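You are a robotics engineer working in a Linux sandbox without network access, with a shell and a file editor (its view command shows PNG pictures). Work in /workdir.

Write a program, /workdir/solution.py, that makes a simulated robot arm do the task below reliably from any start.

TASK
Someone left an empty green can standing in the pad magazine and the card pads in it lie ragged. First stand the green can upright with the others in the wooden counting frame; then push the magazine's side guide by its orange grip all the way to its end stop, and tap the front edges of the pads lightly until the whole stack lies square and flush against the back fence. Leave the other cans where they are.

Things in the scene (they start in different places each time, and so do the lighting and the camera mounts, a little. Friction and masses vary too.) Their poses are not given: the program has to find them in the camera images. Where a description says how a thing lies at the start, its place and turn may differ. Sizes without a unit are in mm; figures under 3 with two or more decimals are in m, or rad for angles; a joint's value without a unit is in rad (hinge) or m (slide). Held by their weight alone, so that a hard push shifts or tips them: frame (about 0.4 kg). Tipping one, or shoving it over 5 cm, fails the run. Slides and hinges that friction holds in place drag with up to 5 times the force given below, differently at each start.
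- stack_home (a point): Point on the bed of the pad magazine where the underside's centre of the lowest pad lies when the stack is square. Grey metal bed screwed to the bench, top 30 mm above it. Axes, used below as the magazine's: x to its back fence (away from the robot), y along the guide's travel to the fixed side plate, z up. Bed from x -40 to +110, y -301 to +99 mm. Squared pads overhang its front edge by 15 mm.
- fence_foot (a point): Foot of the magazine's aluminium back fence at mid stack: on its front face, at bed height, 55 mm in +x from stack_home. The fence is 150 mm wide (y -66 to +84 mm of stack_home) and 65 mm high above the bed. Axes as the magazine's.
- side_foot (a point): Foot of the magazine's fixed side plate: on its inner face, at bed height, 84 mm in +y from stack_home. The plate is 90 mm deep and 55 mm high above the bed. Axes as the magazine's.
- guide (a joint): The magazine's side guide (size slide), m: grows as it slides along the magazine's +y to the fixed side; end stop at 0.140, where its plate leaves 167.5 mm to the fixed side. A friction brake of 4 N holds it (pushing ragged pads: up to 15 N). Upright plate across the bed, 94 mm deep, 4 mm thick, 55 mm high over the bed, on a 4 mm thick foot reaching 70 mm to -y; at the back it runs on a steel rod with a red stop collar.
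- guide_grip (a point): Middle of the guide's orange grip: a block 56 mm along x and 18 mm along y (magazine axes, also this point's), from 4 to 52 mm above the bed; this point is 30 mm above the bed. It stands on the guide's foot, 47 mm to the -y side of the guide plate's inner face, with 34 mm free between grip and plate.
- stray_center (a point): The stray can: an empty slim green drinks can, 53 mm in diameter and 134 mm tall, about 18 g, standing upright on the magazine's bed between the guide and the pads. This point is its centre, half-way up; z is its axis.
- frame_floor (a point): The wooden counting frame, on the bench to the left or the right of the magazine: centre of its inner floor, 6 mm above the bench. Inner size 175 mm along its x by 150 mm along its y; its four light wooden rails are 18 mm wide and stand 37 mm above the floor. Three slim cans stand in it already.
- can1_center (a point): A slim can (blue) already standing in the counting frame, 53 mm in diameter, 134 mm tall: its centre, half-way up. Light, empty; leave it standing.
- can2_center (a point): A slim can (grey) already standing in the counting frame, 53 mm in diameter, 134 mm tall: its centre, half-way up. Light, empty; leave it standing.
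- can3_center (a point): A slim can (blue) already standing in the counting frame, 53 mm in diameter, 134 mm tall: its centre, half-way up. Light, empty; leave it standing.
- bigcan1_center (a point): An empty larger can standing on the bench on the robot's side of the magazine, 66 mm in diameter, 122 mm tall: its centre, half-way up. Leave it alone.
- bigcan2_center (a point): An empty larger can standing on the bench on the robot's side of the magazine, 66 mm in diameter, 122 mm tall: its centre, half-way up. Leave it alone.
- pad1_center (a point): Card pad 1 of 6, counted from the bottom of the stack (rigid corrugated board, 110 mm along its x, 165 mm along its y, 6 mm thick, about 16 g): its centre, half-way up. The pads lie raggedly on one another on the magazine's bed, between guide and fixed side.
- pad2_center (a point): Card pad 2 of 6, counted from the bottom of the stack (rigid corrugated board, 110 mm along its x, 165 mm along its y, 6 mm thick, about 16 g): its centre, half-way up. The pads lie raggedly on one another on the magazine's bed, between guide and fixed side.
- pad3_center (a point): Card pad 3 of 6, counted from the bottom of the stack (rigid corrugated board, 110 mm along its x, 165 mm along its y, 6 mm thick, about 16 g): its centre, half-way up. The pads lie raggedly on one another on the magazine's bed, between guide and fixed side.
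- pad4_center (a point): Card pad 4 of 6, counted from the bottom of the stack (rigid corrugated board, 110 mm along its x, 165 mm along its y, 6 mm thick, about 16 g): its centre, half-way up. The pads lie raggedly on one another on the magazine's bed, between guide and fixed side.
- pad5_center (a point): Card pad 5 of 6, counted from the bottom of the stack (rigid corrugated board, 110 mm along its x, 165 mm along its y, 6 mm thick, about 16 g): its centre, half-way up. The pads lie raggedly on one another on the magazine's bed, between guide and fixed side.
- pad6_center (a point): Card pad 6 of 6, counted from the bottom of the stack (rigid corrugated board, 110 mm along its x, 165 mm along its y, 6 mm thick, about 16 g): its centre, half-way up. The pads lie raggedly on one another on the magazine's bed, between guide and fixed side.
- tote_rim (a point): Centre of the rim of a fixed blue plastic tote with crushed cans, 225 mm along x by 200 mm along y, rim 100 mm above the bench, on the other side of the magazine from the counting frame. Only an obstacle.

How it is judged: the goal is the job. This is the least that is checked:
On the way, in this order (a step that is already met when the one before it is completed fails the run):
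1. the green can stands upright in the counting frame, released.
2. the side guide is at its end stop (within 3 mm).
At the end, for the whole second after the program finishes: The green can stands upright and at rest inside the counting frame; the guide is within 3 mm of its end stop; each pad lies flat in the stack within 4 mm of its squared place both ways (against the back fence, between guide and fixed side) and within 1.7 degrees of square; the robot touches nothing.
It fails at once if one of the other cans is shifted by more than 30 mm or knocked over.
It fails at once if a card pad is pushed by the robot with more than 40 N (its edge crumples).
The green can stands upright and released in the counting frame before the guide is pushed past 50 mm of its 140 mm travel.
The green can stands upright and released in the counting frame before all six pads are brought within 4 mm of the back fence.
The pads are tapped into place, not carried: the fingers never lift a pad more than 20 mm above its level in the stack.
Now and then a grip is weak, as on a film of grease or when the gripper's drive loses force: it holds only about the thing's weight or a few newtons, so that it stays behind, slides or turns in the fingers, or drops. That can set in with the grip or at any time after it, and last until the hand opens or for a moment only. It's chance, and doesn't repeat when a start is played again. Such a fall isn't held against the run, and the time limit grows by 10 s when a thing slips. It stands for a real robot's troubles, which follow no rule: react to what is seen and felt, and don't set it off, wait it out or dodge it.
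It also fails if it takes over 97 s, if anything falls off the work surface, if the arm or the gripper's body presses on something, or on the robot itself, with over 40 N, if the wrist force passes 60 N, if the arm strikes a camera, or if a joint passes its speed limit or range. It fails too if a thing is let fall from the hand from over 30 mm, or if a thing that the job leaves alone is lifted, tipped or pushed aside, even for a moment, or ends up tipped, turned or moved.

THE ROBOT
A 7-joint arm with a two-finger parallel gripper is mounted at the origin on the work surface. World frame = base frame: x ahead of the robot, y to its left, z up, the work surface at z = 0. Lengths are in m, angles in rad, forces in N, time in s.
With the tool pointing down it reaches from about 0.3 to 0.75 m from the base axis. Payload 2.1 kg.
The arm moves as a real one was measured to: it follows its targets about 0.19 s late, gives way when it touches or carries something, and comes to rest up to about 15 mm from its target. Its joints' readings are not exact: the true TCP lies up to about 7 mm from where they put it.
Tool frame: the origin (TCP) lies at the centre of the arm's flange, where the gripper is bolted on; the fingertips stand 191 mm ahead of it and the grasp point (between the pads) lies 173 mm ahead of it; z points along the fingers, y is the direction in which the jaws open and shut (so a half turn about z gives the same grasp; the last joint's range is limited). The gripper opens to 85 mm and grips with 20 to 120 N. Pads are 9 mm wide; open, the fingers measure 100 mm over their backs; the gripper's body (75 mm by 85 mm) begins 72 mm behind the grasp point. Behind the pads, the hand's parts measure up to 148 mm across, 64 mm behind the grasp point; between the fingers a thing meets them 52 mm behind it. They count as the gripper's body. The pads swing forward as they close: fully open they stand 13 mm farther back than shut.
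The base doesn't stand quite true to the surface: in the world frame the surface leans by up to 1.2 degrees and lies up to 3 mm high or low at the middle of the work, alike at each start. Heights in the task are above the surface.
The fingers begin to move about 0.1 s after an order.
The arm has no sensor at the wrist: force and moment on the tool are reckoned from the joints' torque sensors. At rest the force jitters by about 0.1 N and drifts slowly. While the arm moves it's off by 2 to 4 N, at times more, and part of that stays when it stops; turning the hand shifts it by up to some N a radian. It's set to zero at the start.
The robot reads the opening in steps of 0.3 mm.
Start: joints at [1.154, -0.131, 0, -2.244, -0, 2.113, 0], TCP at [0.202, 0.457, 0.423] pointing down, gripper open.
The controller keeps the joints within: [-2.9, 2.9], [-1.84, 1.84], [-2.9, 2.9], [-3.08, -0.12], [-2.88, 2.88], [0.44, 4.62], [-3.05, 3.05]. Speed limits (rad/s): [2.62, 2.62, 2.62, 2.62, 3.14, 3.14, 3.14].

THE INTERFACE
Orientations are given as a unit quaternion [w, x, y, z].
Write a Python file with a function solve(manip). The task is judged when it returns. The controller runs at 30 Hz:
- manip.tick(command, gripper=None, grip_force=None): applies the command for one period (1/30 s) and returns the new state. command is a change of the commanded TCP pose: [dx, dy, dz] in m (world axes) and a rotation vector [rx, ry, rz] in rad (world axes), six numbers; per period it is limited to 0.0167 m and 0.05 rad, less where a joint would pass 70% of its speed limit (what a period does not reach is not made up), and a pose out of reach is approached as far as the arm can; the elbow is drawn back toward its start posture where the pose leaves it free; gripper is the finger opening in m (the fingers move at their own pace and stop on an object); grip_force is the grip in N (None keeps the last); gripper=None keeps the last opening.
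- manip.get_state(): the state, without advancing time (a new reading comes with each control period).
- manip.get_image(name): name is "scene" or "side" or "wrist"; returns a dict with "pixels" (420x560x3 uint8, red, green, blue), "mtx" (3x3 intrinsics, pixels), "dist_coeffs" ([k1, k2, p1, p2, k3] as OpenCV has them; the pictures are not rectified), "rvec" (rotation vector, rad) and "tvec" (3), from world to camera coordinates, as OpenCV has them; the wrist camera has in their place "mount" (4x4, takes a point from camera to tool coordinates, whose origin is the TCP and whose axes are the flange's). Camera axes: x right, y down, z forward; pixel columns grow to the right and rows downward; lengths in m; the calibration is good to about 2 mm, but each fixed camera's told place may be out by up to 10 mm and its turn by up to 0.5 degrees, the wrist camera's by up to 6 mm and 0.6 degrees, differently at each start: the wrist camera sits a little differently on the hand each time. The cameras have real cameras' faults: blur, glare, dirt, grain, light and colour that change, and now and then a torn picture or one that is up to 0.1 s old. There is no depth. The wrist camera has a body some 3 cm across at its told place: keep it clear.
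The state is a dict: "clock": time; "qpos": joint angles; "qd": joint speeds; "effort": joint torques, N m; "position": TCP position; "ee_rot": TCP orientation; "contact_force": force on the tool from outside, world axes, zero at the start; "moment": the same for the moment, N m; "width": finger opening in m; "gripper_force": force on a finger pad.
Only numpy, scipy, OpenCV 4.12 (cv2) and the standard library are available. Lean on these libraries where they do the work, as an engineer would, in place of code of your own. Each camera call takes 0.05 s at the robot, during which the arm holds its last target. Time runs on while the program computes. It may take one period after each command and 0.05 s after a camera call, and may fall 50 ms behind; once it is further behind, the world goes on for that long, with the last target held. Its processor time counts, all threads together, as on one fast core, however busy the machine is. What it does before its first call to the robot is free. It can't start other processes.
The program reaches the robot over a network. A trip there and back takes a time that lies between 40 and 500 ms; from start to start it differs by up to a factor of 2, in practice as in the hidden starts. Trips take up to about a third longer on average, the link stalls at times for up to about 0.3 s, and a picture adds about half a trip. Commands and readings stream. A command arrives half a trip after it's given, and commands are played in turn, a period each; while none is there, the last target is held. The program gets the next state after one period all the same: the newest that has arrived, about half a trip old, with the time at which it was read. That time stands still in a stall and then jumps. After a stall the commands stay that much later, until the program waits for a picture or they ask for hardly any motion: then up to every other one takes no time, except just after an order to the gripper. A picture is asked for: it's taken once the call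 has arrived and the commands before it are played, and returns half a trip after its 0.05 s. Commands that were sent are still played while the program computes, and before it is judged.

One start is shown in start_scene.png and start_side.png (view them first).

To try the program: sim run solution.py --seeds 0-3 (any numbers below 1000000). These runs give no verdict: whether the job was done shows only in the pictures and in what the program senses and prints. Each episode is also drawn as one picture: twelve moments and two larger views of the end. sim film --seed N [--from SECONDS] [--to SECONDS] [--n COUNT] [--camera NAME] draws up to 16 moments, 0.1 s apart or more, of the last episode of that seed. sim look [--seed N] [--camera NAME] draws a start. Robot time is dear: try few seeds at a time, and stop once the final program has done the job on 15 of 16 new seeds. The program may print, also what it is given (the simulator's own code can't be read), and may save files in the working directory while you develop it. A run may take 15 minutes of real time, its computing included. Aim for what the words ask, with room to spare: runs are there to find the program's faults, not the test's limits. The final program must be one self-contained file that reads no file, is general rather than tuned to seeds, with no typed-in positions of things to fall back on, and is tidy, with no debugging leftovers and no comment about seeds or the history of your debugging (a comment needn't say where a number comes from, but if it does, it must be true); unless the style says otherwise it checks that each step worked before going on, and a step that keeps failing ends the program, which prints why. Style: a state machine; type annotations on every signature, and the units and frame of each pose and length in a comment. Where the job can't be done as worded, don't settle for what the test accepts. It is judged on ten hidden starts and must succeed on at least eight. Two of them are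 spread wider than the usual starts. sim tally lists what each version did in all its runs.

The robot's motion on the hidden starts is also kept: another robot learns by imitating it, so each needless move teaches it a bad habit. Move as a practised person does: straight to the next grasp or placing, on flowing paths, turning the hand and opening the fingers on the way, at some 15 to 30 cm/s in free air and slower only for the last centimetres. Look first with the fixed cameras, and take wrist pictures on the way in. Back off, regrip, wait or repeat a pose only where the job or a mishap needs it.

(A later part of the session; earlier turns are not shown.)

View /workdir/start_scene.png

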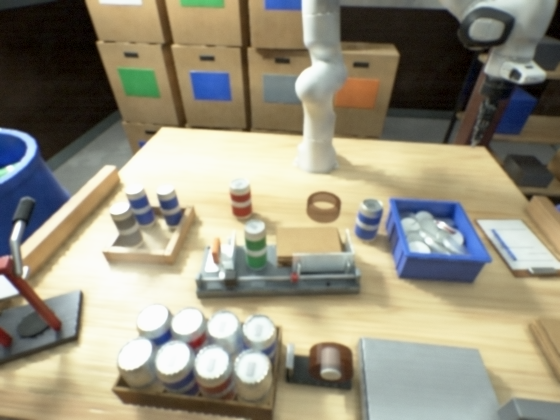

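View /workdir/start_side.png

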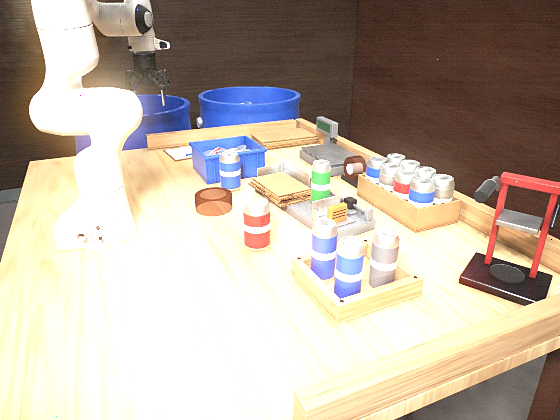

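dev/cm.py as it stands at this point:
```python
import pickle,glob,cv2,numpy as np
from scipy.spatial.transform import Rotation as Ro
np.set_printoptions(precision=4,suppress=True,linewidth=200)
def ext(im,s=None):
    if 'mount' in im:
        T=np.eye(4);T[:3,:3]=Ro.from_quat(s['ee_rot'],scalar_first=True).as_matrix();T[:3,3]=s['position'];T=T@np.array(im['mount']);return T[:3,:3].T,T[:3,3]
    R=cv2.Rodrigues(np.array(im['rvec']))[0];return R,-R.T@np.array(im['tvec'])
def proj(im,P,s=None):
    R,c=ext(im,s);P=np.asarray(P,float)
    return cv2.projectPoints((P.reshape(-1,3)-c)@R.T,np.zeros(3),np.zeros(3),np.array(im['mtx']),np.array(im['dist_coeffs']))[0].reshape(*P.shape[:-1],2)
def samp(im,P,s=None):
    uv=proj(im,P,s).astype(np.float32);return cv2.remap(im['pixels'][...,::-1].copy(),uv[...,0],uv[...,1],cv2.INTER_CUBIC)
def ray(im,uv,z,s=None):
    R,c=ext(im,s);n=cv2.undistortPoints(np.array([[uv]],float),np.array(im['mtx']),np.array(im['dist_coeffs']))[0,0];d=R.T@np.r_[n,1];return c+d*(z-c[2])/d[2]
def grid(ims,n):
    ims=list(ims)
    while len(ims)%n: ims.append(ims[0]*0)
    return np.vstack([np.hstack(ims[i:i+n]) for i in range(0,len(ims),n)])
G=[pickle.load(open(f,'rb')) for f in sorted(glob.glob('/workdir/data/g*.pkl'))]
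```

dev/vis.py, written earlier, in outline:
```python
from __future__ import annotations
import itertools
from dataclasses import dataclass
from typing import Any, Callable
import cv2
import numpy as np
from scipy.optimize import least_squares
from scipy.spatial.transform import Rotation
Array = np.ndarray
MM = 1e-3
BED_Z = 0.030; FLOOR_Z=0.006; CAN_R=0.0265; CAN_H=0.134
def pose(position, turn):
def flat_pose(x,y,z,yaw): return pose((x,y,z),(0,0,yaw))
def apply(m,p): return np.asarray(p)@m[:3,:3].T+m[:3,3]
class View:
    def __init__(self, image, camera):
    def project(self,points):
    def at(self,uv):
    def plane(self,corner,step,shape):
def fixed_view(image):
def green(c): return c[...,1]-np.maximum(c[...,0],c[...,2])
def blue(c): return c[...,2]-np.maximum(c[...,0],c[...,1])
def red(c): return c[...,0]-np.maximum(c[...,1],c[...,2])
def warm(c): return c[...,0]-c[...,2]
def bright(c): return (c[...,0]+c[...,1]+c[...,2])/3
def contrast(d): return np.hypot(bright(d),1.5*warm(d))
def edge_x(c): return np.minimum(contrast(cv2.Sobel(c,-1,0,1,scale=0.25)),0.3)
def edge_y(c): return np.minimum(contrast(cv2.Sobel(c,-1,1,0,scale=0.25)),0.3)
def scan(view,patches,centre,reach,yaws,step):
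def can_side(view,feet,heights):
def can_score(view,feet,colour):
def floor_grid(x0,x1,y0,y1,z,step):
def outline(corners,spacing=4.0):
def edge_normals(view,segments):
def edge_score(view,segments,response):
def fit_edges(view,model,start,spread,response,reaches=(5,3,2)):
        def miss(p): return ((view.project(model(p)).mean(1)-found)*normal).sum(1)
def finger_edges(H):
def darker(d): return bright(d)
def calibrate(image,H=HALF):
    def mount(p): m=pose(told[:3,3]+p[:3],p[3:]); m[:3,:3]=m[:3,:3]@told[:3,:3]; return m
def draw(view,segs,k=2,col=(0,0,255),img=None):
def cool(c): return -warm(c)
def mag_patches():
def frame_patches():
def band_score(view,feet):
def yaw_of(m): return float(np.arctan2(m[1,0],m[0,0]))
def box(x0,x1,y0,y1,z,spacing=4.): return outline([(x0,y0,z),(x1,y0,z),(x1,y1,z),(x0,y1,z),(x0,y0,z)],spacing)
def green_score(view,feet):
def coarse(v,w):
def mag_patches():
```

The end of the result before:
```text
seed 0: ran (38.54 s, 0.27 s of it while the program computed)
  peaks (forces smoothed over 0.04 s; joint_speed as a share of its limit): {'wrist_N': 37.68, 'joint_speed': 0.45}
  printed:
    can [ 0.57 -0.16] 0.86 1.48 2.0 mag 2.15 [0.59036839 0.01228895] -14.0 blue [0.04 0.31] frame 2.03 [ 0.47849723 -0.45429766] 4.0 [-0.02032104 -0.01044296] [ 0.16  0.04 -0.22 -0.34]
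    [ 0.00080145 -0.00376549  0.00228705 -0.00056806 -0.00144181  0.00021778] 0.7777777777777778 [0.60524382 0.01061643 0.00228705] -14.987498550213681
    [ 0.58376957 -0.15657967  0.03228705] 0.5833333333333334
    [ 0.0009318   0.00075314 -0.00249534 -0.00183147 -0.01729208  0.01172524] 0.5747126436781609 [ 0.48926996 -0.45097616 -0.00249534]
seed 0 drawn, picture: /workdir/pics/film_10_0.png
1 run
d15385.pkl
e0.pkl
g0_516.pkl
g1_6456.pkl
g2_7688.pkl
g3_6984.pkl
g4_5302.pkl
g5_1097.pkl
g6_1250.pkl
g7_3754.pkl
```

```bash
cd /workdir; cat > dev/v5.py <<'E'
from cm import *; from vis import *
log,pics=pickle.load(open('data/d15385.pkl','rb'));M=pics.pop();Mi=np.linalg.inv(M)
cv2.imwrite('pics/a.png',grid([cv2.resize(p[2]['pixels'][...,::-1],None,fx=1.6,fy=1.6,interpolation=cv2.INTER_CUBIC) for p in pics[4:] if p[1]!='scene'],2))
np.set_printoptions(precision=1,suppress=True,linewidth=200)
for i,(tag,s,tip,p,q,trim) in enumerate(log):
    if i%(3 if tag in('place','release','tap','grasp') else 5)==0 and tag!='hover':
        print(tag,'%.2f'%s['clock'],apply(Mi,tip)*1000,(tip-p)@M[:3,:3]*1000,trim[:3]@M[:3,:3]*1000,np.degrees((Ro.from_quat(s['ee_rot'],scalar_first=True)*Ro.from_quat(q).inv()).as_rotvec()),s['contact_force']@M[:3,:3],'%.1f %.0f'%(1000*s['width'],s['gripper_force']))
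E
python3 dev/v5.py
```

View /workdir/pics/a.png

View /workdir/pics/film_10_0.png

```text
grasp 5.03 [  12.5 -174.1  216.2] [ 2.1 -0.1 -1.3] [-3.2  1.9  3.3] [ 0.1 -0.1  0.2] [ 4.2 -3.7 -1.3] 85.3 0
grasp 5.12 [  12.5 -174.1  216.2] [ 1.3 -0.5  0.8] [-3.5  1.9  3.3] [ 0.1 -0.1  0.3] [ 4.1 -3.9 -1.2] 85.3 0
grasp 5.23 [  12.5 -173.6  216. ] [-1.1 -1.3  6.9] [-3.7  2.   3.2] [ 0.2 -0.1  0.5] [ 4.1 -4.2 -0.5] 85.3 0
grasp 5.33 [  12.5 -172.9  215.8] [-4.8 -2.7 16.6] [-4.   2.   3.1] [ 0.3 -0.1  0.7] [ 4.  -3.8 -1.4] 85.3 0
grasp 5.43 [  12.4 -171.8  215.1] [-8.2 -3.4 27.1] [-4.2  1.8  3. ] [ 0.4 -0.   0.8] [ 4.6 -4.8 -0.2] 85.3 0
grasp 5.53 [  11.7 -170.2  211.5] [-10.7  -2.9  35.1] [-4.3  1.4  3. ] [0.5 0.3 0.7] [ 5.  -4.5 -0.2] 85.3 0
grasp 5.62 [  11.  -168.6  204.6] [-11.8  -1.5  40.1] [-3.9  0.9  3. ] [0.6 0.8 0.5] [ 4.2 -3.5 -0.9] 85.3 0
grasp 5.72 [  12.8 -167.3  194.3] [-9.9 -0.2 41.7] [-3.1  0.4  3.4] [0.5 1.1 0.3] [ 6.3 -3.7  0.8] 85.3 0
grasp 5.83 [  15.7 -167.1  181. ] [-7.   0.1 40.4] [-2.1  0.1  3.8] [0.3 1.3 0.3] [ 4.7 -2.6 -0.9] 85.3 0
grasp 5.92 [  17.8 -167.6  169.2] [-4.9 -0.5 39.5] [-1.1  0.   3.7] [0.2 1.4 0.2] [ 5.1 -4.1 -0.8] 85.3 0
grasp 6.03 [  19.5 -168.6  155.5] [-3.2 -1.4 32.9] [-0.4  0.2  3.8] [0.1 1.5 0.1] [ 4.5 -2.8 -0.9] 85.3 0
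grasp 6.13 [  20.8 -169.2  143.6] [-1.8 -2.1 23.5] [0.1 0.5 4. ] [0.  1.4 0. ] [ 4.4 -4.6 -1.4] 85.3 0
grasp 6.22 [  21.7 -169.5  134.1] [-0.9 -2.4 14.2] [0.4 0.9 4.1] [ 0.   1.4 -0.1] [ 5.2 -5.1 -1.5] 85.3 0
grasp 6.33 [  22.4 -169.4  126.4] [-0.3 -2.3  6.5] [0.5 1.3 4. ] [ 0.   1.3 -0.1] [ 4.7 -2.8 -1.1] 85.3 0
grasp 6.43 [  23.1 -168.9  123.7] [ 0.4 -1.8  3.8] [0.5 1.7 4. ] [ 0.   1.1 -0. ] [ 4.9 -3.6 -0.5] 85.3 0
grasp 6.53 [  24.1 -168.3  123.6] [ 1.4 -1.2  3.7] [0.4 2.  4.1] [ 0.1  0.9 -0. ] [ 4.6 -4.  -0.1] 85.3 0
grasp 6.62 [  25.1 -167.9  123.7] [ 2.5 -0.7  3.8] [0.1 2.2 4. ] [ 0.1  0.7 -0. ] [ 4.1 -3.6  0.1] 85.3 0
grasp 6.72 [  26.  -167.4  123.6] [ 3.4 -0.2  3.7] [-0.4  2.3  3.3] [0.2 0.5 0. ] [ 4.4 -2.7 -0.6] 85.3 0
grasp 6.83 [  26.6 -166.9  123.1] [3.9 0.2 3.2] [-1.1  2.3  2.7] [0.3 0.3 0. ] [ 3.6 -3.2 -1.1] 85.3 0
grasp 6.93 [  26.7 -166.5  122.2] [4.  0.6 2.3] [-1.8  2.2  2.1] [ 0.3  0.1 -0. ] [ 3.7 -2.8 -0.2] 85.3 0
grasp 7.03 [  26.5 -166.2  121.2] [3.8 0.9 1.3] [-2.5  2.1  1.8] [ 0.4  0.  -0. ] [ 3.8 -3.8 -1.2] 85.3 0
grasp 7.13 [  26.1 -165.8  119.9] [3.4 1.3 0.1] [-3.2  1.9  1.6] [ 0.4 -0.1 -0.1] [ 3.5 -3.  -0.1] 85.3 0
grasp 7.22 [  25.7 -165.6  119.1] [ 3.1  1.5 -0.8] [-3.8  1.6  1.7] [ 0.5 -0.1 -0.1] [ 4.1 -2.5 -0.5] 85.3 0
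grasp 7.33 [  25.2 -165.3  118.1] [ 2.6  1.9 -1.8] [-4.3  1.3  1.9] [ 0.6 -0.1 -0.2] [ 4.8 -3.7 -1. ] 85.3 0
grasp 7.42 [  24.8 -165.   117.8] [ 2.2  2.1 -2.1] [-4.7  1.   2.2] [ 0.6 -0.2 -0.2] [ 4.9 -4.  -0.9] 85.3 0
grasp 7.53 [  24.3 -164.7  117.8] [ 1.7  2.4 -2.1] [-5.1  0.6  2.6] [ 0.7 -0.2 -0.3] [ 5.8 -3.5 -1. ] 72.0 0
grasp 7.63 [  23.8 -164.5  118.1] [ 1.2  2.7 -1.8] [-5.3  0.1  3. ] [ 0.8 -0.2 -0.3] [ 5.7 -2.9 -1.2] 55.9 0
grasp 7.73 [  24.1 -164.5  119.8] [ 1.5  2.7 -0. ] [-5.6 -0.3  3.2] [ 0.8 -0.4 -0.3] [ 5.4 -2.4 -1.5] 52.3 27
grasp 7.83 [  23.5 -164.6  120.3] [0.9 2.5 0.4] [-5.8 -0.8  3.2] [ 0.7 -0.4 -0.3] [ 5.5 -2.6 -1.1] 52.3 27
carry 7.92 [  22.9 -164.9  119.9] [ 0.2  2.3 -0.2] [-5.9 -1.3  3.1] [ 0.7 -0.3 -0.3] [ 5.9 -2.8 -1.5] 52.3 27
carry 8.09 [  22.2 -165.5  119.3] [ -0.5   1.6 -11.2] [-5.9 -1.8  3.2] [ 0.5 -0.1 -0.2] [ 5.6 -2.4 -0.7] 52.3 27
carry 8.27 [  22.6 -166.2  120.8] [ -0.1   0.9 -39.1] [-5.7 -2.2  3.3] [ 0.2 -0.2 -0.1] [ 4.5 -3.5 -1.1] 52.3 27
carry 8.43 [  25.4 -166.6  133.5] [  2.7   0.5 -59.8] [-5.7 -2.3  3.3] [-0.2 -1.  -0. ] [ 4.6 -4.2 -1.8] 52.3 27
carry 8.60 [  24.8 -166.3  163.4] [  2.    1.3 -62.8] [-5.7 -2.3  3.3] [-0.2 -1.1 -0. ] [ 5.6 -4.9 -2.2] 52.3 27
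carry 8.77 [  23.9 -166.   201.8] [  0.7  14.5 -47. ] [-5.7 -2.3  3.3] [-0.1 -1.1 -3. ] [ 5.2 -4.  -1.1] 52.3 27
carry 8.93 [  23.4 -168.5  234.5] [ -0.8  47.2 -18.1] [-5.7 -2.3  3.3] [ -0.1  -1.1 -11.2] [ 4.9 -2.8  0.6] 52.3 27
carry 9.10 [  24.2 -187.6  253.8] [-1.1 67.8  1.2] [-5.7 -2.3  3.3] [ -0.3  -1.4 -15.9] [ 4.5 -1.6 -0.6] 52.3 27
carry 9.27 [  23.  -226.9  255.9] [-3.3 68.3  3.4] [-5.7 -2.3  3.3] [ -0.5  -1.5 -17.3] [ 3.8 -1.4  0.7] 52.3 27
carry 9.43 [  20.9 -271.5  255.2] [-6.6 63.4  2.7] [-5.7 -2.3  3.3] [ -0.7  -1.5 -17.7] [ 2.4 -1.7 -0.5] 52.3 27
carry 9.59 [  20.4 -310.2  255.1] [-8.2 64.5  2.6] [-5.7 -2.3  3.3] [ -1.   -1.4 -18.2] [ 3.5 -1.  -0.2] 52.3 27
carry 9.77 [  20.6 -346.4  255.1] [-9.  66.9  2.6] [-5.7 -2.3  3.3] [ -1.3  -1.3 -18.8] [ 1.3 -0.8 -0. ] 52.3 27
carry 9.93 [  21.  -381.8  255.6] [-9.2 53.1  3.1] [-5.7 -2.3  3.3] [ -1.6  -1.1 -14.8] [ 1.1 -0.5 -0.9] 52.3 27
carry 10.08 [  20.5 -416.4  255.8] [-9.8 20.7  3.4] [-4.3 -2.9  2.5] [-1.9 -0.8 -7.7] [ 1.1  0.7 -0.2] 52.3 27
carry 10.27 [  20.8 -442.6  254.4] [-9.5 -5.5  2. ] [-2.8 -2.9  1.6] [-2.1 -0.5 -2.9] [ 1.2 -2.2 -1. ] 52.3 27
carry 10.43 [  24.9 -443.7  252.7] [-5.4 -6.5  0.3] [-1.7 -1.2  1.2] [-2.  -0.4 -1.6] [ 0.9  0.1 -1.3] 52.3 27
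carry 10.60 [  28.8 -439.1  252. ] [-1.5 -2.  -0.4] [-0.8  0.2  1.2] [-1.8 -0.5 -1.1] [ 0.9  0.1 -0.3] 52.3 27
place 10.94 [  30.5 -435.7  252.4] [ 0.2  1.4 -0. ] [-0.6  0.2  1.3] [-1.5 -0.4 -0.7] [ 0.3  0.3 -0.4] 52.3 27
place 11.05 [  30.8 -436.   252.5] [-0.1  0.7  1.1] [-0.6  0.   1.3] [-1.4 -0.4 -0.7] [ 0.7  0.2 -0.6] 52.3 27
place 11.15 [  30.7 -436.2  252.4] [-2.7 -0.9  5.3] [-0.7 -0.1  1.2] [-1.4 -0.3 -0.6] [ 0.2 -0.2 -1. ] 52.3 27
place 11.25 [  30.7 -436.3  252.1] [-6.3 -3.2 14. ] [-0.7 -0.3  1.1] [-1.2 -0.2 -0.5] [-0.2 -0.4 -1. ] 52.3 27
place 11.34 [  31.5 -435.9  250.6] [-7.9 -4.3 25.2] [-0.7 -0.4  1.1] [-1.1 -0.2 -0.4] [-1.  -0.2 -1.1] 52.3 27
place 11.43 [  32.6 -434.4  246.5] [-7.3 -3.1 35.6] [-0.6 -0.5  1. ] [-0.9  0.  -0.3] [ 0.8  0.2 -0.8] 52.3 27
place 11.55 [  33.  -431.2  236.5] [-7.   0.1 40.6] [-0.3 -0.7  1.2] [-0.3  0.7 -0. ] [ 0.5  0.8 -0.3] 52.3 27
place 11.63 [  33.4 -429.6  226.6] [-6.5  1.7 45.7] [ 0.6 -1.1  1.4] [0.1 1.1 0.1] [ 0.1 -0.2  0.5] 52.3 27
place 11.74 [  36.1 -430.   211.7] [-3.8  1.2 45.8] [ 1.5 -1.4  1.4] [0.3 1.3 0.2] [ 1.3 -0.9 -0.2] 52.3 27
place 11.85 [  38.7 -431.6  194.9] [-1.2 -0.4 44. ] [ 2.  -1.5  1.4] [0.3 1.3 0.2] [ 1.2 -0.4 -0.9] 52.3 27
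place 11.95 [  40.2 -432.9  179. ] [ 0.4 -1.7 43.1] [ 2.1 -1.4  1.6] [0.3 1.2 0.1] [ 2.1  0.3 -0.8] 52.3 27
place 12.04 [  41.2 -433.7  165. ] [ 1.4 -2.5 43.4] [ 2.  -1.   1.9] [0.3 1.1 0.1] [ 0.4  0.1 -1. ] 52.3 27
place 12.14 [  41.8 -434.   150.3] [ 2.  -2.7 38.8] [ 1.7 -0.6  2.2] [0.3 0.9 0.1] [ 1.3 -0.4 -0.8] 52.3 27
place 12.25 [  42.  -433.7  134.7] [ 2.2 -2.5 27.5] [ 1.4 -0.1  2.4] [0.2 0.7 0.1] [-0.5  1.  -0.1] 52.3 27
place 12.34 [  41.7 -433.2  122.7] [ 1.9 -2.  16. ] [1.  0.3 2.5] [0.2 0.5 0.1] [0.1 0.6 0.3] 52.3 27
place 12.45 [  41.  -432.5  112.2] [ 1.2 -1.3  8.1] [0.7 0.6 2.5] [0.2 0.5 0.1] [ 0.8  0.4 -1.8] 52.3 27
place 12.54 [  40.5 -432.   108. ] [ 0.7 -0.8  6.4] [0.5 0.8 2.5] [0.3 0.4 0.1] [ 1.6  0.5 -1. ] 52.3 27
place 12.65 [  40.7 -431.8  106.8] [ 1.  -0.6  7.7] [0.4 1.  2.5] [0.2 0.3 0.1] [ 1.4  0.9 -0.4] 52.3 27
place 12.75 [  41.2 -431.8  106. ] [ 1.4 -0.6  9.4] [0.2 1.1 2.5] [0.1 0.1 0.1] [1.1 1.  0.1] 52.3 27
place 12.85 [  41.1 -431.6  104.7] [ 1.3 -0.4 10.5] [-0.1  1.2  2.5] [ 0.1 -0.   0.1] [ 1.6  0.8 -0. ] 52.3 27
place 12.93 [  40.7 -431.4  103.1] [ 0.9 -0.1 11.5] [-0.3  1.2  2.5] [ 0.1 -0.1  0.1] [ 1.5 -0.2  0. ] 52.3 27
place 13.05 [  39.9 -430.9  100.7] [ 0.2  0.4 11.6] [-0.4  1.2  2.5] [ 0.1 -0.1  0.1] [ 2.  -0.1 -0.1] 52.3 27
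place 13.15 [  39.3 -430.5   98.5] [-0.4  0.7 11.9] [-0.4  1.1  2.5] [ 0.1 -0.2  0.1] [ 1.6  0.3 -0.2] 52.3 27
place 13.24 [  39.  -430.3   96.4] [-0.8  0.9 12.3] [-0.3  1.   2.5] [ 0.1 -0.2  0.1] [ 0.7 -0.6 -0.6] 52.3 27
place 13.34 [  38.7 -430.1   94. ] [-1.   1.1 12.3] [-0.1  0.8  2.5] [ 0.1 -0.2  0.1] [-0.9 -0.7  1.3] 52.3 27
place 13.45 [  39.1 -430.    93.9] [-0.7  1.3 14.7] [0.  0.6 2.5] [ 0.1 -0.2  0.1] [-1.9  0.1  3.7] 52.3 27
release 13.55 [  39.  -430.    93.8] [-0.7  1.2 16.4] [0.2 0.3 2.5] [ 0.1 -0.2  0.1] [-1.9  0.3  4.1] 52.3 27
release 13.65 [  39.  -430.    93.8] [-0.7  1.2 16.3] [0.3 0.1 2.5] [ 0.1 -0.2  0.1] [-2.1  0.1  5.4] 52.3 27
release 13.75 [  39.2 -430.    93.2] [-0.6  1.2 15.7] [ 0.4 -0.1  2.5] [ 0.1 -0.3  0.1] [ 0.3 -0.1  0.7] 57.0 0
release 13.85 [  39.2 -430.1   88.9] [-0.5  1.1 11.5] [ 0.5 -0.3  2.5] [ 0.1 -0.3  0.1] [-0.1  0.4  1.4] 72.0 0
rise 13.98 [  38.8 -430.2   83.1] [-0.9  1.1  5.6] [ 0.7 -0.6  1.9] [ 0.2 -0.1  0. ] [-0.7  0.5  0.3] 75.1 0
rise 14.14 [  38.4 -430.    80.8] [-1.3  1.2 -1.8] [ 1.  -0.9  1.2] [ 0.3 -0.1  0. ] [-0.   0.7 -0.3] 75.1 0
rise 14.30 [  38.5 -430.    80.9] [ -1.3   1.2 -21.6] [ 1.4 -1.3  1.1] [ 0.3 -0.1  0. ] [-0.2  0.6 -0. ] 75.1 0
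rise 14.47 [  40.8 -431.    83.9] [  1.    0.3 -43.6] [ 1.6 -1.6  1.1] [ 0.1 -0.3  0. ] [ 0.7 -0.1 -1.1] 75.1 0
rise 14.65 [  46.9 -433.3  102.5] [  7.1  -2.1 -49.9] [ 0.4 -1.3  0.9] [-0.6 -1.2  0.1] [ 1.3  0.7 -2.7] 75.1 0
rise 14.82 [  48.  -433.5  129.7] [  8.1  -2.2 -42.1] [-1.3 -0.5  0.8] [-0.6 -1.3  0.1] [ 0.9 -0.4 -0.8] 75.1 0
rise 14.98 [  46.6 -432.5  156.8] [  6.7  -1.2 -19.8] [-3.1  0.3  0.9] [-0.4 -1.2  0.1] [-0.2  0.2 -0.7] 75.1 0
toguide 15.32 [  43.2 -430.7  176.2] [ 3.4  0.1 -0.5] [-4.3  0.3  0.9] [-0.1 -0.9  0.4] [ 1.  -0.5 -0.4] 75.1 0
toguide 15.50 [  42.3 -430.3  175.9] [ 4.9 -8.  -1. ] [-5.2  0.   0.9] [-0.  -0.8  4.5] [ 0.4 -0.9 -0.6] 56.7 0
toguide 15.66 [  42.1 -429.5  175.6] [  9.8 -25.5  -1.7] [-5.9 -0.3  1. ] [ 0.  -0.7 12.1] [ 2.5  0.2 -1.3] 32.8 0
toguide 15.83 [  40.3 -420.1  173.5] [ 13.3 -35.6  -4.3] [-6.7 -0.7  1.6] [ 0.4 -0.4 15.1] [ 0.3 -2.2 -0.1] 6.7 0
toguide 15.99 [  36.  -400.3  173.2] [ 14.4 -35.2  -5.1] [-7.7 -1.2  2.7] [ 0.9  0.1 16.8] [ 1.3 -1.  -0.4] 0.0 0
toguide 16.16 [  29.2 -378.6  175.7] [ 13.1 -33.   -3.1] [-8.9 -1.8  3.8] [ 1.2  0.6 17.3] [ 2.9 -0.9 -1.1] 0.0 0
toguide 16.33 [  21.7 -358.6  178.8] [ 10.9 -32.4  -0.5] [-9.9 -1.7  4.1] [ 1.2  0.8 17. ] [ 2.4 -1.5  0.6] 0.0 0
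toguide 16.50 [  14.6 -339.9  180.3] [  8.9 -32.    2.2] [-10.2  -1.9   3.9] [ 1.2  0.9 16.4] [ 4.5 -1.7 -0.8] 0.0 0
toguide 16.67 [   8.3 -321.5  180.9] [  4.9 -21.9  16.8] [-10.   -2.1   3.4] [ 1.1  1.  12.2] [ 4.1 -2.4 -0.9] 0.0 0
toguide 16.83 [   3.5 -307.6  178.4] [ 0.3 -8.5 38.7] [-9.6 -2.1  3.1] [1.  0.9 5.4] [ 4.7 -2.7  0.9] 0.0 0
toguide 17.00 [  -0.3 -300.6  165.2] [-3.5 -1.6 50.5] [-8.9 -1.8  3. ] [0.8 0.7 2.1] [ 5.2 -3.8  0.4] 0.0 0
toguide 17.16 [  -4.4 -300.1  144.5] [-7.5 -1.1 54.3] [-7.5 -1.6  3.1] [0.7 0.7 1.3] [ 4.2 -3.9 -0.7] 0.0 0
toguide 17.33 [  -5.7 -300.5  117.7] [-8.8 -1.5 42.6] [-6.  -1.5  3.5] [0.6 0.8 1.1] [ 4.9 -4.1 -1.1] 0.0 0
toguide 17.50 [  -5.  -301.3   93.3] [-8.1 -2.3 20.3] [-4.5 -1.3  4.1] [0.4 0.8 0.9] [ 4.7 -5.  -2. ] 0.0 0
toguide 17.65 [  -4.1 -301.9   78.9] [-7.2 -2.9  5.9] [-3.1 -0.8  4.2] [0.4 0.9 0.6] [ 4.2 -4.5 -2.7] 0.0 0
toguide 17.83 [  -2.7 -302.    75.6] [-5.8 -3.   2.6] [-1.7 -0.1  4.1] [0.2 0.7 0.3] [ 3.3 -2.5 -0.2] 0.0 0
toguide 17.98 [  -1.  -301.4   76.1] [-4.1 -2.3  3.1] [-0.4  0.7  3.6] [0.1 0.4 0.1] [ 4.5 -3.5  0.1] 0.0 0
toguide 18.17 [   0.7 -300.3   76.5] [-2.4 -1.2  3.5] [0.6 1.3 2.6] [ 0.   0.1 -0.1] [ 5.2 -2.9 -0.7] 0.0 0
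toguide 18.33 [   1.8 -299.2   76.7] [-1.3 -0.1  3.7] [1.2 1.5 1.6] [-0.  -0.  -0.1] [ 5.2 -4.6 -1. ] 0.0 0
toguide 18.50 [   2.4 -298.3   76.8] [-0.7  0.7  3.8] [1.6 1.5 0.4] [-0.  -0.1 -0.2] [ 5.1 -4.7  0.1] 0.0 0
push 18.67 [   2.7 -297.7   76.9] [-0.4 -3.7  3.9] [ 1.7  1.5 -0.7] [-0.  -0.2 -0.1] [ 4.7 -4.3 -0.3] 0.0 0
push 18.82 [   2.8 -297.2   76.4] [ -0.3 -15.5   3.4] [ 1.8  1.5 -1.8] [-0.  -0.2 -0.1] [ 4.4 -4.3 -0.4] 0.0 0
push 18.99 [   3.6 -293.1   75.2] [  0.5 -24.7   2.2] [ 1.9  1.5 -2.7] [ 0.1 -0.2 -0.2] [ 5.1 -5.1 -1.1] 0.0 0
push 19.17 [   4.9 -284.8   74.3] [  1.8 -29.7   1.3] [ 1.5  1.5 -3.3] [ 0.2 -0.2 -0.2] [ 2.2 -9.7  2.7] -0.0 4
push 19.33 [   4.9 -284.4   74.2] [  1.8 -42.7   1.2] [ 1.   1.5 -3.6] [-0.1 -0.  -0.5] [  0.7 -13.3   3.5] -0.0 5
push 19.50 [   5.3 -279.3   73.7] [  2.2 -50.9   0.7] [ 0.4  1.5 -4. ] [-0.4  0.1 -0.6] [  1.9 -13.4   3.8] -0.0 5
push 19.66 [   5.4 -267.4   73.3] [  2.3 -52.4   0.3] [-0.3  1.5 -4.1] [-0.5  0.3 -0.5] [  0.1 -12.9   5. ] -0.0 6
push 19.82 [   5.1 -252.7   73.4] [  2.  -51.    0.4] [-1.   1.5 -4.2] [-0.5  0.3 -0.3] [  1.2 -14.4   4.2] -0.0 6
push 20.00 [   4.8 -238.2   73.5] [  1.6 -49.8   0.5] [-1.5  1.5 -4.3] [-0.3  0.3 -0.2] [  1.2 -12.8   5.2] -0.0 6
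push 20.16 [   4.5 -225.8   73.5] [  1.4 -50.7   0.5] [-2.   1.5 -4.5] [-0.2  0.2 -0. ] [  2.  -14.    4.9] -0.0 6
push 20.33 [   4.2 -211.9   73.6] [  1.1 -50.1   0.6] [-2.4  1.5 -4.6] [-0.1  0.1  0. ] [  2.2 -13.9   5.4] -0.0 6
push 20.50 [   3.9 -198.3   73.6] [  0.8 -49.9   0.6] [-2.6  1.5 -4.8] [-0.   0.   0.1] [  2.4 -13.7   4.8] -0.0 6
push 20.67 [   3.5 -184.7   73.7] [  0.4 -49.6   0.7] [-2.8  1.5 -5. ] [0.  0.  0.1] [  2.1 -13.2   4.6] -0.0 6
push 20.83 [   3.2 -171.1   73.8] [  0.1 -47.4   0.8] [-2.9  1.5 -5.2] [0.1 0.  0. ] [  2.  -14.5   6.4] -0.0 6
push 20.98 [   3.  -159.5   73.8] [ -0.1 -39.1   0.8] [-2.9  1.5 -5.4] [0.1 0.  0. ] [  0.8 -14.3   6.7] -0.0 6
push 21.17 [   2.7 -148.2   73.9] [ -0.4 -31.1   0.9] [-2.8  1.5 -5.7] [-0.1  0.1  0. ] [  1.3 -14.9   6.9] -0.0 6
push 21.33 [   2.6 -146.1   73.9] [ -0.5 -32.3   0.9] [-2.7  1.5 -6. ] [-0.1  0.1 -0. ] [  0.8 -14.9   7.4] -0.0 6
push 21.49 [   2.6 -145.2   73.9] [ -0.5 -34.8   0.9] [-2.6  1.5 -6.3] [-0.2  0.1 -0.1] [  0.9 -16.1   7. ] -0.0 7
push 21.67 [   2.6 -145.    73.9] [ -0.5 -38.    0.9] [-2.4  1.5 -6.5] [-0.3  0.1 -0.1] [  1.1 -17.3   6.6] -0.0 8
push 21.82 [   2.6 -144.7   73.9] [ -0.5 -41.    0.9] [-2.2  1.5 -6.8] [-0.4  0.1 -0.1] [  1.2 -18.    7.1] -0.0 8
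push 21.98 [   2.6 -144.6   74. ] [ -0.5 -44.2   1. ] [-2.1  1.5 -7.1] [-0.5  0.1 -0.1] [  0.8 -19.7   7.6] -0.0 9
push 22.15 [   2.6 -144.5   74. ] [ -0.5 -47.4   1. ] [-1.9  1.5 -7.4] [-0.5  0.2 -0.1] [  0.8 -21.    7.7] -0.0 10
push 22.15 [   2.6 -144.5   74. ] [ -0.5 -50.8   1. ] [-1.8  1.5 -7.7] [-0.5  0.2 -0.1] [  0.8 -21.    7.7] -0.0 10
push 22.50 [   2.6 -144.4   74. ] [ -0.5 -54.    1. ] [-1.6  1.5 -8. ] [-0.6  0.2 -0.1] [  0.8 -22.6   7.9] -0.0 10
push 22.67 [   2.6 -144.3   74. ] [ -0.5 -57.2   1. ] [-1.5  1.5 -8.3] [-0.6  0.2 -0.1] [  0.9 -24.    8. ] -0.0 11
push 22.83 [   2.6 -144.2   74. ] [ -0.5 -60.5   1. ] [-1.3  1.5 -8.5] [-0.7  0.2 -0.1] [  0.9 -24.8   8.1] -0.0 11
push 23.00 [   2.6 -144.1   74. ] [ -0.5 -63.7   1. ] [-1.2  1.5 -8.8] [-0.7  0.2 -0.1] [  0.8 -26.3   8.5] -0.0 13
push 23.16 [   2.6 -144.    74. ] [ -0.5 -66.9   1. ] [-1.   1.5 -9.1] [-0.7  0.2 -0.1] [  0.7 -27.5   8.5] -0.0 13
push 23.32 [   2.6 -143.9   74. ] [ -0.5 -70.2   1. ] [-0.8  1.5 -9.4] [-0.7  0.2 -0. ] [  0.5 -28.6   8.6] -0.0 14
push 23.49 [   2.6 -143.8   74. ] [ -0.5 -73.4   1. ] [-0.7  1.5 -9.7] [-0.8  0.2 -0. ] [  0.4 -29.6   8.8] -0.0 14
push 23.66 [   2.6 -143.7   74. ] [ -0.5 -76.7   1. ] [ -0.6   1.5 -10. ] [-0.8  0.2 -0. ] [  0.3 -31.2   8.7] -0.0 15
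push 23.81 [   2.6 -143.7   74. ] [ -0.5 -79.9   1. ] [ -0.4   1.5 -10.3] [-0.8  0.2  0. ] [  0.2 -32.2   8.8] -0.0 15
push 24.00 [   2.6 -143.6   74. ] [ -0.5 -83.2   1. ] [ -0.3   1.5 -10.6] [-0.8  0.2  0. ] [  0.  -33.6   8.5] -0.0 16
push 24.06 [   2.6 -143.5   74. ] [ -0.5 -86.5   1. ] [ -0.1   1.5 -10.9] [-0.8  0.2  0. ] [  0.1 -33.9   8.4] -0.0 16
push 24.33 [   2.6 -143.4   74. ] [ -0.5 -89.7   1. ] [  0.    1.5 -11.2] [-0.8  0.2  0. ] [  0.3 -36.    8.8] -0.0 17
push 24.50 [   2.7 -143.3   74. ] [ -0.5 -93.    1. ] [  0.2   1.5 -11.5] [-0.8  0.2  0.1] [  0.1 -36.8   8.7] -0.0 18
push 24.65 [   2.7 -143.2   74. ] [ -0.4 -92.9   1. ] [  0.3   1.5 -11.8] [-0.8  0.2  0.1] [ -0.2 -37.6   9. ] -0.0 18
push 24.82 [   2.7 -143.2   74. ] [ -0.4 -92.8   1. ] [  0.4   1.5 -12.1] [-0.8  0.2  0.1] [ -0.4 -38.7   8.9] -0.0 19
off 25.00 [   2.7 -143.1   74. ] [ -0.4 -91.7   1. ] [  1.5   3.4 -12.4] [-0.8  0.2  0.1] [ -0.6 -39.    8.9] -0.0 19
off 25.15 [   2.7 -143.1   74. ] [ -0.4 -82.3   0.9] [  2.6   5.2 -12.7] [-0.8  0.2  0.1] [ -0.6 -38.9   8.9] -0.0 19
off 25.32 [   2.7 -143.1   74. ] [ -0.3 -66.1   0.7] [  3.6   7.  -12.9] [-0.8  0.2 -0.1] [ -1.1 -39.3   8.9] -0.0 19
off 25.48 [   2.7 -143.2   74. ] [ -0.3 -49.5   0.6] [  4.7   8.9 -13.1] [-0.6  0.2 -0.3] [ -1.1 -38.7   9.2] -0.0 19
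off 25.67 [   2.6 -143.5   73.9] [ -0.2 -33.1   0.3] [  5.7  10.7 -13.3] [-0.2  0.1 -0.6] [ -1.4 -34.2   9.6] -0.0 16
off 25.78 [   2.6 -143.8   73.9] [ -0.1 -16.8   0.1] [  6.8  12.5 -13.3] [ 0.4 -0.1 -0.6] [ -1.7 -29.6  10.4] -0.0 14
off 25.99 [   2.6 -144.4   73.7] [-0.1 -1.6 -2. ] [  7.   13.8 -13.2] [ 1.6 -0.3 -0.4] [ -1.2 -22.4  10.2] -0.0 9
off 26.17 [   2.8 -145.    73.2] [  0.1   5.6 -20.3] [  7.   14.4 -12.5] [ 2.5 -0.6 -0.2] [  0.7 -16.8   7.7] -0.0 7
off 26.33 [   3.2 -145.7   72.7] [  0.6   1.9 -49.5] [  7.   15.1 -11.7] [ 3.2 -0.9  0. ] [  0.7 -11.8   6. ] -0.0 5
off 26.49 [   3.4 -146.2   72.7] [  1.3 -20.5 -61.1] [  6.9  15.5 -11.4] [ 3.7 -1.1  0.2] [ 2.3 -8.3  1.1] -0.0 2
off 26.66 [   4.8 -151.1   74. ] [  3.5 -58.3 -60.6] [  6.8  15.9 -11. ] [ 3.6 -1.2  0.1] [  1.7 -11.9  -5.3] 10.8 4
off 26.83 [   7.8 -163.1   84.9] [   7.3 -102.6  -49.9] [  6.8  15.9 -11. ] [ 3.  -1.1 -0.1] [  4.  -24.8 -11.8] 37.0 10
off 26.92 [   8.8 -168.2   90.2] [   8.8 -126.2  -44.8] [  6.8  16.2 -10.7] [ 2.2 -0.9  0.2] [  4.1 -29.9 -14.9] 49.5 13
off 27.17 [ 16.7 -85.7 115.6] [ 16.7 -45.7 -19.4] [ 7.1 17.9 -9.2] [ 3.3 -2.3  1.4] [ 4.6 -0.8  0.7] 84.8 0
off 27.33 [ 11.3 -32.5 122.8] [ 11.3   7.5 -12.2] [ 5.5 18.3 -7.7] [ 3.8 -2.3  1.8] [ 4.4 -1.3 -0.7] 85.1 0
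off 27.50 [  7.3 -16.7 123.8] [  7.3  23.3 -11.2] [ 4.4 16.5 -6.2] [ 3.9 -2.   1.5] [ 4.  -2.2  0.1] 85.1 0
off 27.66 [  7.2 -17.3 125.2] [ 7.2 22.7 -9.8] [ 3.3 14.7 -4.7] [ 3.8 -1.7  1.1] [ 3.8 -3.2 -0.7] 85.1 0
off 27.83 [  7.  -19.3 126.3] [ 7.  20.7 -8.7] [ 2.3 12.8 -3.2] [ 3.6 -1.4  0.7] [ 3.6 -3.5 -0.9] 85.1 0
off 28.00 [  6.3 -20.8 127. ] [ 6.3 19.2 -8. ] [ 1.2 11.  -1.7] [ 3.3 -1.   0.3] [ 3.3 -3.8 -0.3] 85.1 0
front 28.73 [  4.6 -26.7 129.8] [ 4.6 13.3 -5.2] [ 0.2  9.2 -0.2] [ 2.1  0.3 -0.5] [ 5.8 -2.6 -0.9] 85.1 0
front 28.91 [  4.6 -26.8 129.8] [ 8.3 11.8 -4.3] [-0.9  7.3  1.3] [ 2.   0.3 -0.5] [ 5.5 -2.5 -0.7] 85.1 0
front 29.07 [  4.7 -27.4 129.8] [29.5  3.6  0.4] [-2.   5.5  2.8] [ 1.8  0.3 -0.4] [ 5.5 -3.2 -0.9] 85.1 0
front 29.23 [  0.1 -25.3 128.9] [55.3 -5.4  6.4] [-2.6  4.4  3.7] [ 1.6  0.6 -0.3] [ 5.6 -4.2 -0.8] 85.1 0
front 29.41 [-25.5 -17.7 123.9] [60.  -8.8  8.5] [-2.6  4.4  3.7] [ 1.2  1.9 -0.3] [ 6.1 -4.1 -1.6] 85.1 0
front 29.57 [-55.6  -5.7 117.7] [50.8 -4.4 13.4] [-2.6  4.4  3.7] [ 0.8  2.  -0.1] [ 3.9 -3.2 -0.9] 85.1 0
front 29.73 [-84.6   5.2 110.4] [25.4  5.2 24.6] [-3.4  2.9  4.5] [0.4 1.8 0. ] [ 3.8 -2.2 -0.1] 85.1 0
front 29.91 [-105.1    9.6   98.7] [ 4.9  9.6 32.9] [-4.5  1.1  5.3] [-0.1  1.3  0.1] [ 3.3 -2.9 -0.7] 85.1 0
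front 30.07 [-112.1    6.4   85.2] [-2.1  6.4 39.4] [-5.  -0.6  5.1] [-0.3  0.7  0. ] [ 5.2 -4.5 -0.4] 85.1 0
front 30.15 [-113.7    4.5   77.6] [-3.7  4.5 51.2] [-4.1 -1.9  5.1] [-0.3  0.4 -0. ] [ 4.7 -2.8  0.4] 85.1 0
front 30.41 [-115.9    0.1   49.8] [-5.9  0.1 34.6] [-2.9 -2.8  5.3] [-0.3  0.  -0.1] [ 5.2 -3.8 -0.9] 85.1 0
front 30.57 [-115.7   -0.6   39.7] [-5.7 -0.6 25.7] [-1.3 -2.8  5.2] [-0.2  0.  -0.1] [ 4.9 -4.2  0. ] 85.1 0
front 30.74 [-114.6   -1.6   29. ] [-4.6 -1.6 15. ] [ 0.2 -2.5  4.9] [-0.2 -0.2 -0.3] [ 3.4 -2.7  0.3] 85.1 0
front 30.91 [-115.3   -3.    20.7] [-5.3 -3.   6.7] [ 1.5 -1.9  4.3] [-0.1 -0.  -0.4] [ 4.4 -4.5  0.3] 85.1 0
front 31.07 [-115.    -3.3   19.3] [-5.  -3.3  5.3] [ 2.8 -1.   2.9] [-0.2 -0.  -0.5] [ 4.1 -4.4 -0.3] 85.1 0
front 31.24 [-112.9   -2.6   20.4] [-2.9 -2.6  6.4] [ 4.  -0.1  1.4] [-0.2 -0.2 -0.5] [ 5.3 -3.7 -0.9] 85.1 0
front 31.41 [-111.5   -1.9   20.3] [-1.5 -1.9  6.3] [ 4.7  0.6 -0.1] [-0.2 -0.3 -0.4] [ 5.4 -3.5 -0.6] 85.1 0
tap 31.60 [-110.5   -1.    18.6] [-1.5 -1.   4.6] [ 5.   1.2 -1.9] [-0.2 -0.2 -0.3] [ 4.3 -4.  -0.3] 85.1 0
tap 31.71 [-109.9   -0.5   17.5] [-4.9 -0.5  3.5] [ 5.   1.3 -2.7] [-0.2 -0.2 -0.3] [ 4.7 -3.6 -0.1] 85.1 0
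tap 31.80 [-109.5   -0.1   16.6] [-9.5 -0.1  2.6] [ 5.   1.4 -3.3] [-0.2 -0.1 -0.3] [ 4.6 -4.1  0.3] 85.1 0
tap 31.82 [-109.5   -0.1   16.4] [-14.5  -0.1   2.4] [ 5.   1.4 -3.7] [-0.2 -0.1 -0.3] [ 4.6 -3.9  0.4] 85.1 0
tap 32.01 [-108.     0.5   14.8] [-18.    0.5   0.8] [ 5.   1.4 -4.2] [-0.2 -0.  -0.3] [ 4.8 -3.2  0.2] 85.1 0
tap 32.11 [-104.9    0.8   14.4] [-19.9   0.8   0.4] [ 5.   1.3 -4.3] [-0.2 -0.2 -0.3] [ 4.6 -3.7 -0.2] 85.1 0
tap 32.21 [-100.     1.1   14.2] [-20.    1.1   0.2] [ 5.   1.1 -4.3] [-0.2 -0.4 -0.3] [ 3.5 -3.5 -0.3] 85.1 0
tap 32.31 [-94.3   1.3  13.8] [-19.3   1.3  -0.2] [ 5.   0.9 -4.4] [-0.2 -0.6 -0.2] [ 4.3 -2.7 -0.5] 85.1 0
tap 32.41 [-88.6   1.5  13.2] [-18.6   1.5  -0.8] [ 5.   0.7 -4.3] [-0.2 -0.9 -0.1] [ 4.3 -2.1 -1.2] 85.1 0
tap 32.51 [-83.2   1.6  12.5] [-17.2   1.6  -1.5] [ 5.   0.4 -4.1] [-0.3 -1.1 -0. ] [ 3.9 -4.2 -1.3] 85.1 0
tap 32.60 [-78.1   1.9  12.1] [-14.1   1.9  -1.9] [ 5.   0.1 -3.8] [-0.3 -1.3  0.1] [ 4.3 -5.4  0. ] 85.1 0
tap 32.70 [-73.3   1.9  11.7] [-11.3   1.9  -2.3] [ 5.  -0.2 -3.4] [-0.3 -1.3  0.2] [ 3.6 -3.2  0.7] 85.1 1
tap 32.81 [-68.7   1.9  11.7] [-8.7  1.9 -2.3] [ 5.  -0.6 -3. ] [-0.4 -1.1  0.3] [ 1.6 -4.   1. ] 85.1 1
tap 32.89 [-68.8   1.6  11.3] [-10.8   1.6  -2.7] [ 5.  -0.9 -2.6] [-0.5 -0.5  0.5] [-2.8 -3.1  2.8] 85.1 3
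tap 33.01 [-69.2   1.4  11.3] [-13.2   1.4  -2.7] [ 5.  -1.2 -2.1] [-0.5  0.1  0.5] [-3.1 -2.5  2.9] 85.1 3
tap 33.09 [-69.4   1.3  11.3] [-15.4   1.3  -2.7] [ 5.  -1.4 -1.6] [-0.5  0.4  0.5] [-3.2 -2.5  2.7] 85.1 3
tap 33.21 [-69.8   1.3  11.4] [-17.8   1.3  -2.6] [ 5.  -1.6 -1.1] [-0.4  0.9  0.5] [-3.7 -2.9  2.8] 85.1 4
tap 33.31 [-70.    1.2  11.5] [-20.    1.2  -2.5] [ 5.  -1.9 -0.7] [-0.3  1.3  0.5] [-4.3 -2.4  2.6] 85.1 4
tap 33.41 [-70.2   1.2  11.6] [-22.2   1.2  -2.4] [ 5.  -2.1 -0.2] [-0.2  1.6  0.4] [-4.9 -2.2  2.7] 85.1 5
tap 33.50 [-70.3   1.2  11.6] [-23.7   1.2  -2.4] [ 5.  -2.3  0.2] [-0.2  1.8  0.4] [-6.3 -1.9  2.4] 85.1 5
tap 33.61 [-70.4   1.2  11.6] [-23.8   1.2  -2.4] [ 5.  -2.5  0.7] [-0.1  1.9  0.4] [-7.1 -2.   2.2] 85.1 6
tap 33.69 [-70.4   1.3  11.7] [-23.8   1.3  -2.3] [ 5.  -2.7  1.1] [-0.   2.   0.4] [-7.9 -1.8  2.2] 85.1 6
tap 33.81 [-70.4   1.3  11.7] [-23.7   1.3  -2.3] [ 5.  -3.   1.5] [0.  2.  0.4] [-8.6 -1.6  2.3] 85.1 7
end 34.39 [-70.4   1.4  11.7] [-23.6   1.3  -2.3] [ 6.1 -3.6  1.9] [0.1 2.  0.4] [-8.1 -1.6  1.5] 85.1 6
end 34.56 [-70.4   1.3  11.7] [-18.5   1.2  -2. ] [ 8.  -4.7  2.6] [0.1 2.  0.4] [-8.2 -1.4  1.6] 85.1 6
end 34.73 [-70.4   1.3  11.7] [-3.8  0.6 -1.2] [ 9.6 -5.3  3. ] [0.1 2.  0.4] [-8.2 -1.2  1.6] 85.1 6
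end 34.90 [-70.5   1.3  11.6] [10.3  0.1 -5.3] [ 9.8 -5.5  3.4] [0.1 2.  0.4] [-7.6 -1.4  1. ] 85.1 6
end 35.07 [-70.5   1.4  11.2] [ 14.8   0.  -29.6] [10.  -5.6  3.7] [0.2 1.7 0.3] [-3.8 -1.   2.6] 85.1 4
end 35.23 [-69.8   1.4  10.9] [ 15.6   0.1 -63.1] [10.  -5.7  3.9] [0.2 0.2 0.3] [ 3.1 -3.2 -1.5] 85.1 0
end 35.40 [-68.8  -0.9  19.8] [ 16.5  -2.2 -87. ] [10.  -5.7  3.9] [ 0.2 -0.9  0.1] [ 1.3 -3.7 -2.6] 85.1 2
end 35.57 [-67.6  -0.9  45.4] [ 17.7  -2.2 -82.9] [10.  -5.7  3.9] [ 0.1 -1.9  0.1] [ 3.4 -5.2 -1.9] 85.1 0
end 35.73 [-64.9  -1.3  83.3] [ 20.4  -2.5 -48.4] [ 8.2 -4.6  4.2] [ 0.  -2.6  0.1] [ 3.8 -3.5  0.1] 85.1 0
end 35.90 [-66.1  -2.5 117.7] [ 19.1  -3.8 -13.9] [ 6.4 -3.6  4.5] [-0.1 -2.9  0.1] [ 5.  -3.5  1.5] 85.1 0
end 36.07 [-68.2  -3.4 134.5] [17.1 -4.7  2.8] [ 4.5 -2.5  4.5] [-0.1 -2.9  0. ] [ 5.5 -3.3  1.1] 85.1 0
end 36.22 [-69.9  -3.9 135.3] [15.3 -5.2  3.7] [ 2.7 -1.4  3.4] [-0.1 -2.6  0. ] [ 6.1 -2.9 -0. ] 85.1 0
end 36.39 [-72.1  -3.8 134.6] [13.2 -5.1  3. ] [ 0.9 -0.4  2.4] [-0.1 -2.2 -0. ] [ 4.5 -3.9 -0.9] 85.1 0
end 36.57 [-74.2  -2.8 134. ] [11.  -4.1  2.4] [-1.   0.7  1.5] [-0.2 -1.8 -0. ] [ 4.5 -3.3 -0.1] 85.1 0
end 36.72 [-76.   -2.1 133.6] [ 9.3 -3.3  1.9] [-2.8  1.7  0.9] [-0.2 -1.5 -0. ] [ 3.7 -3.6 -0.1] 85.1 0
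```

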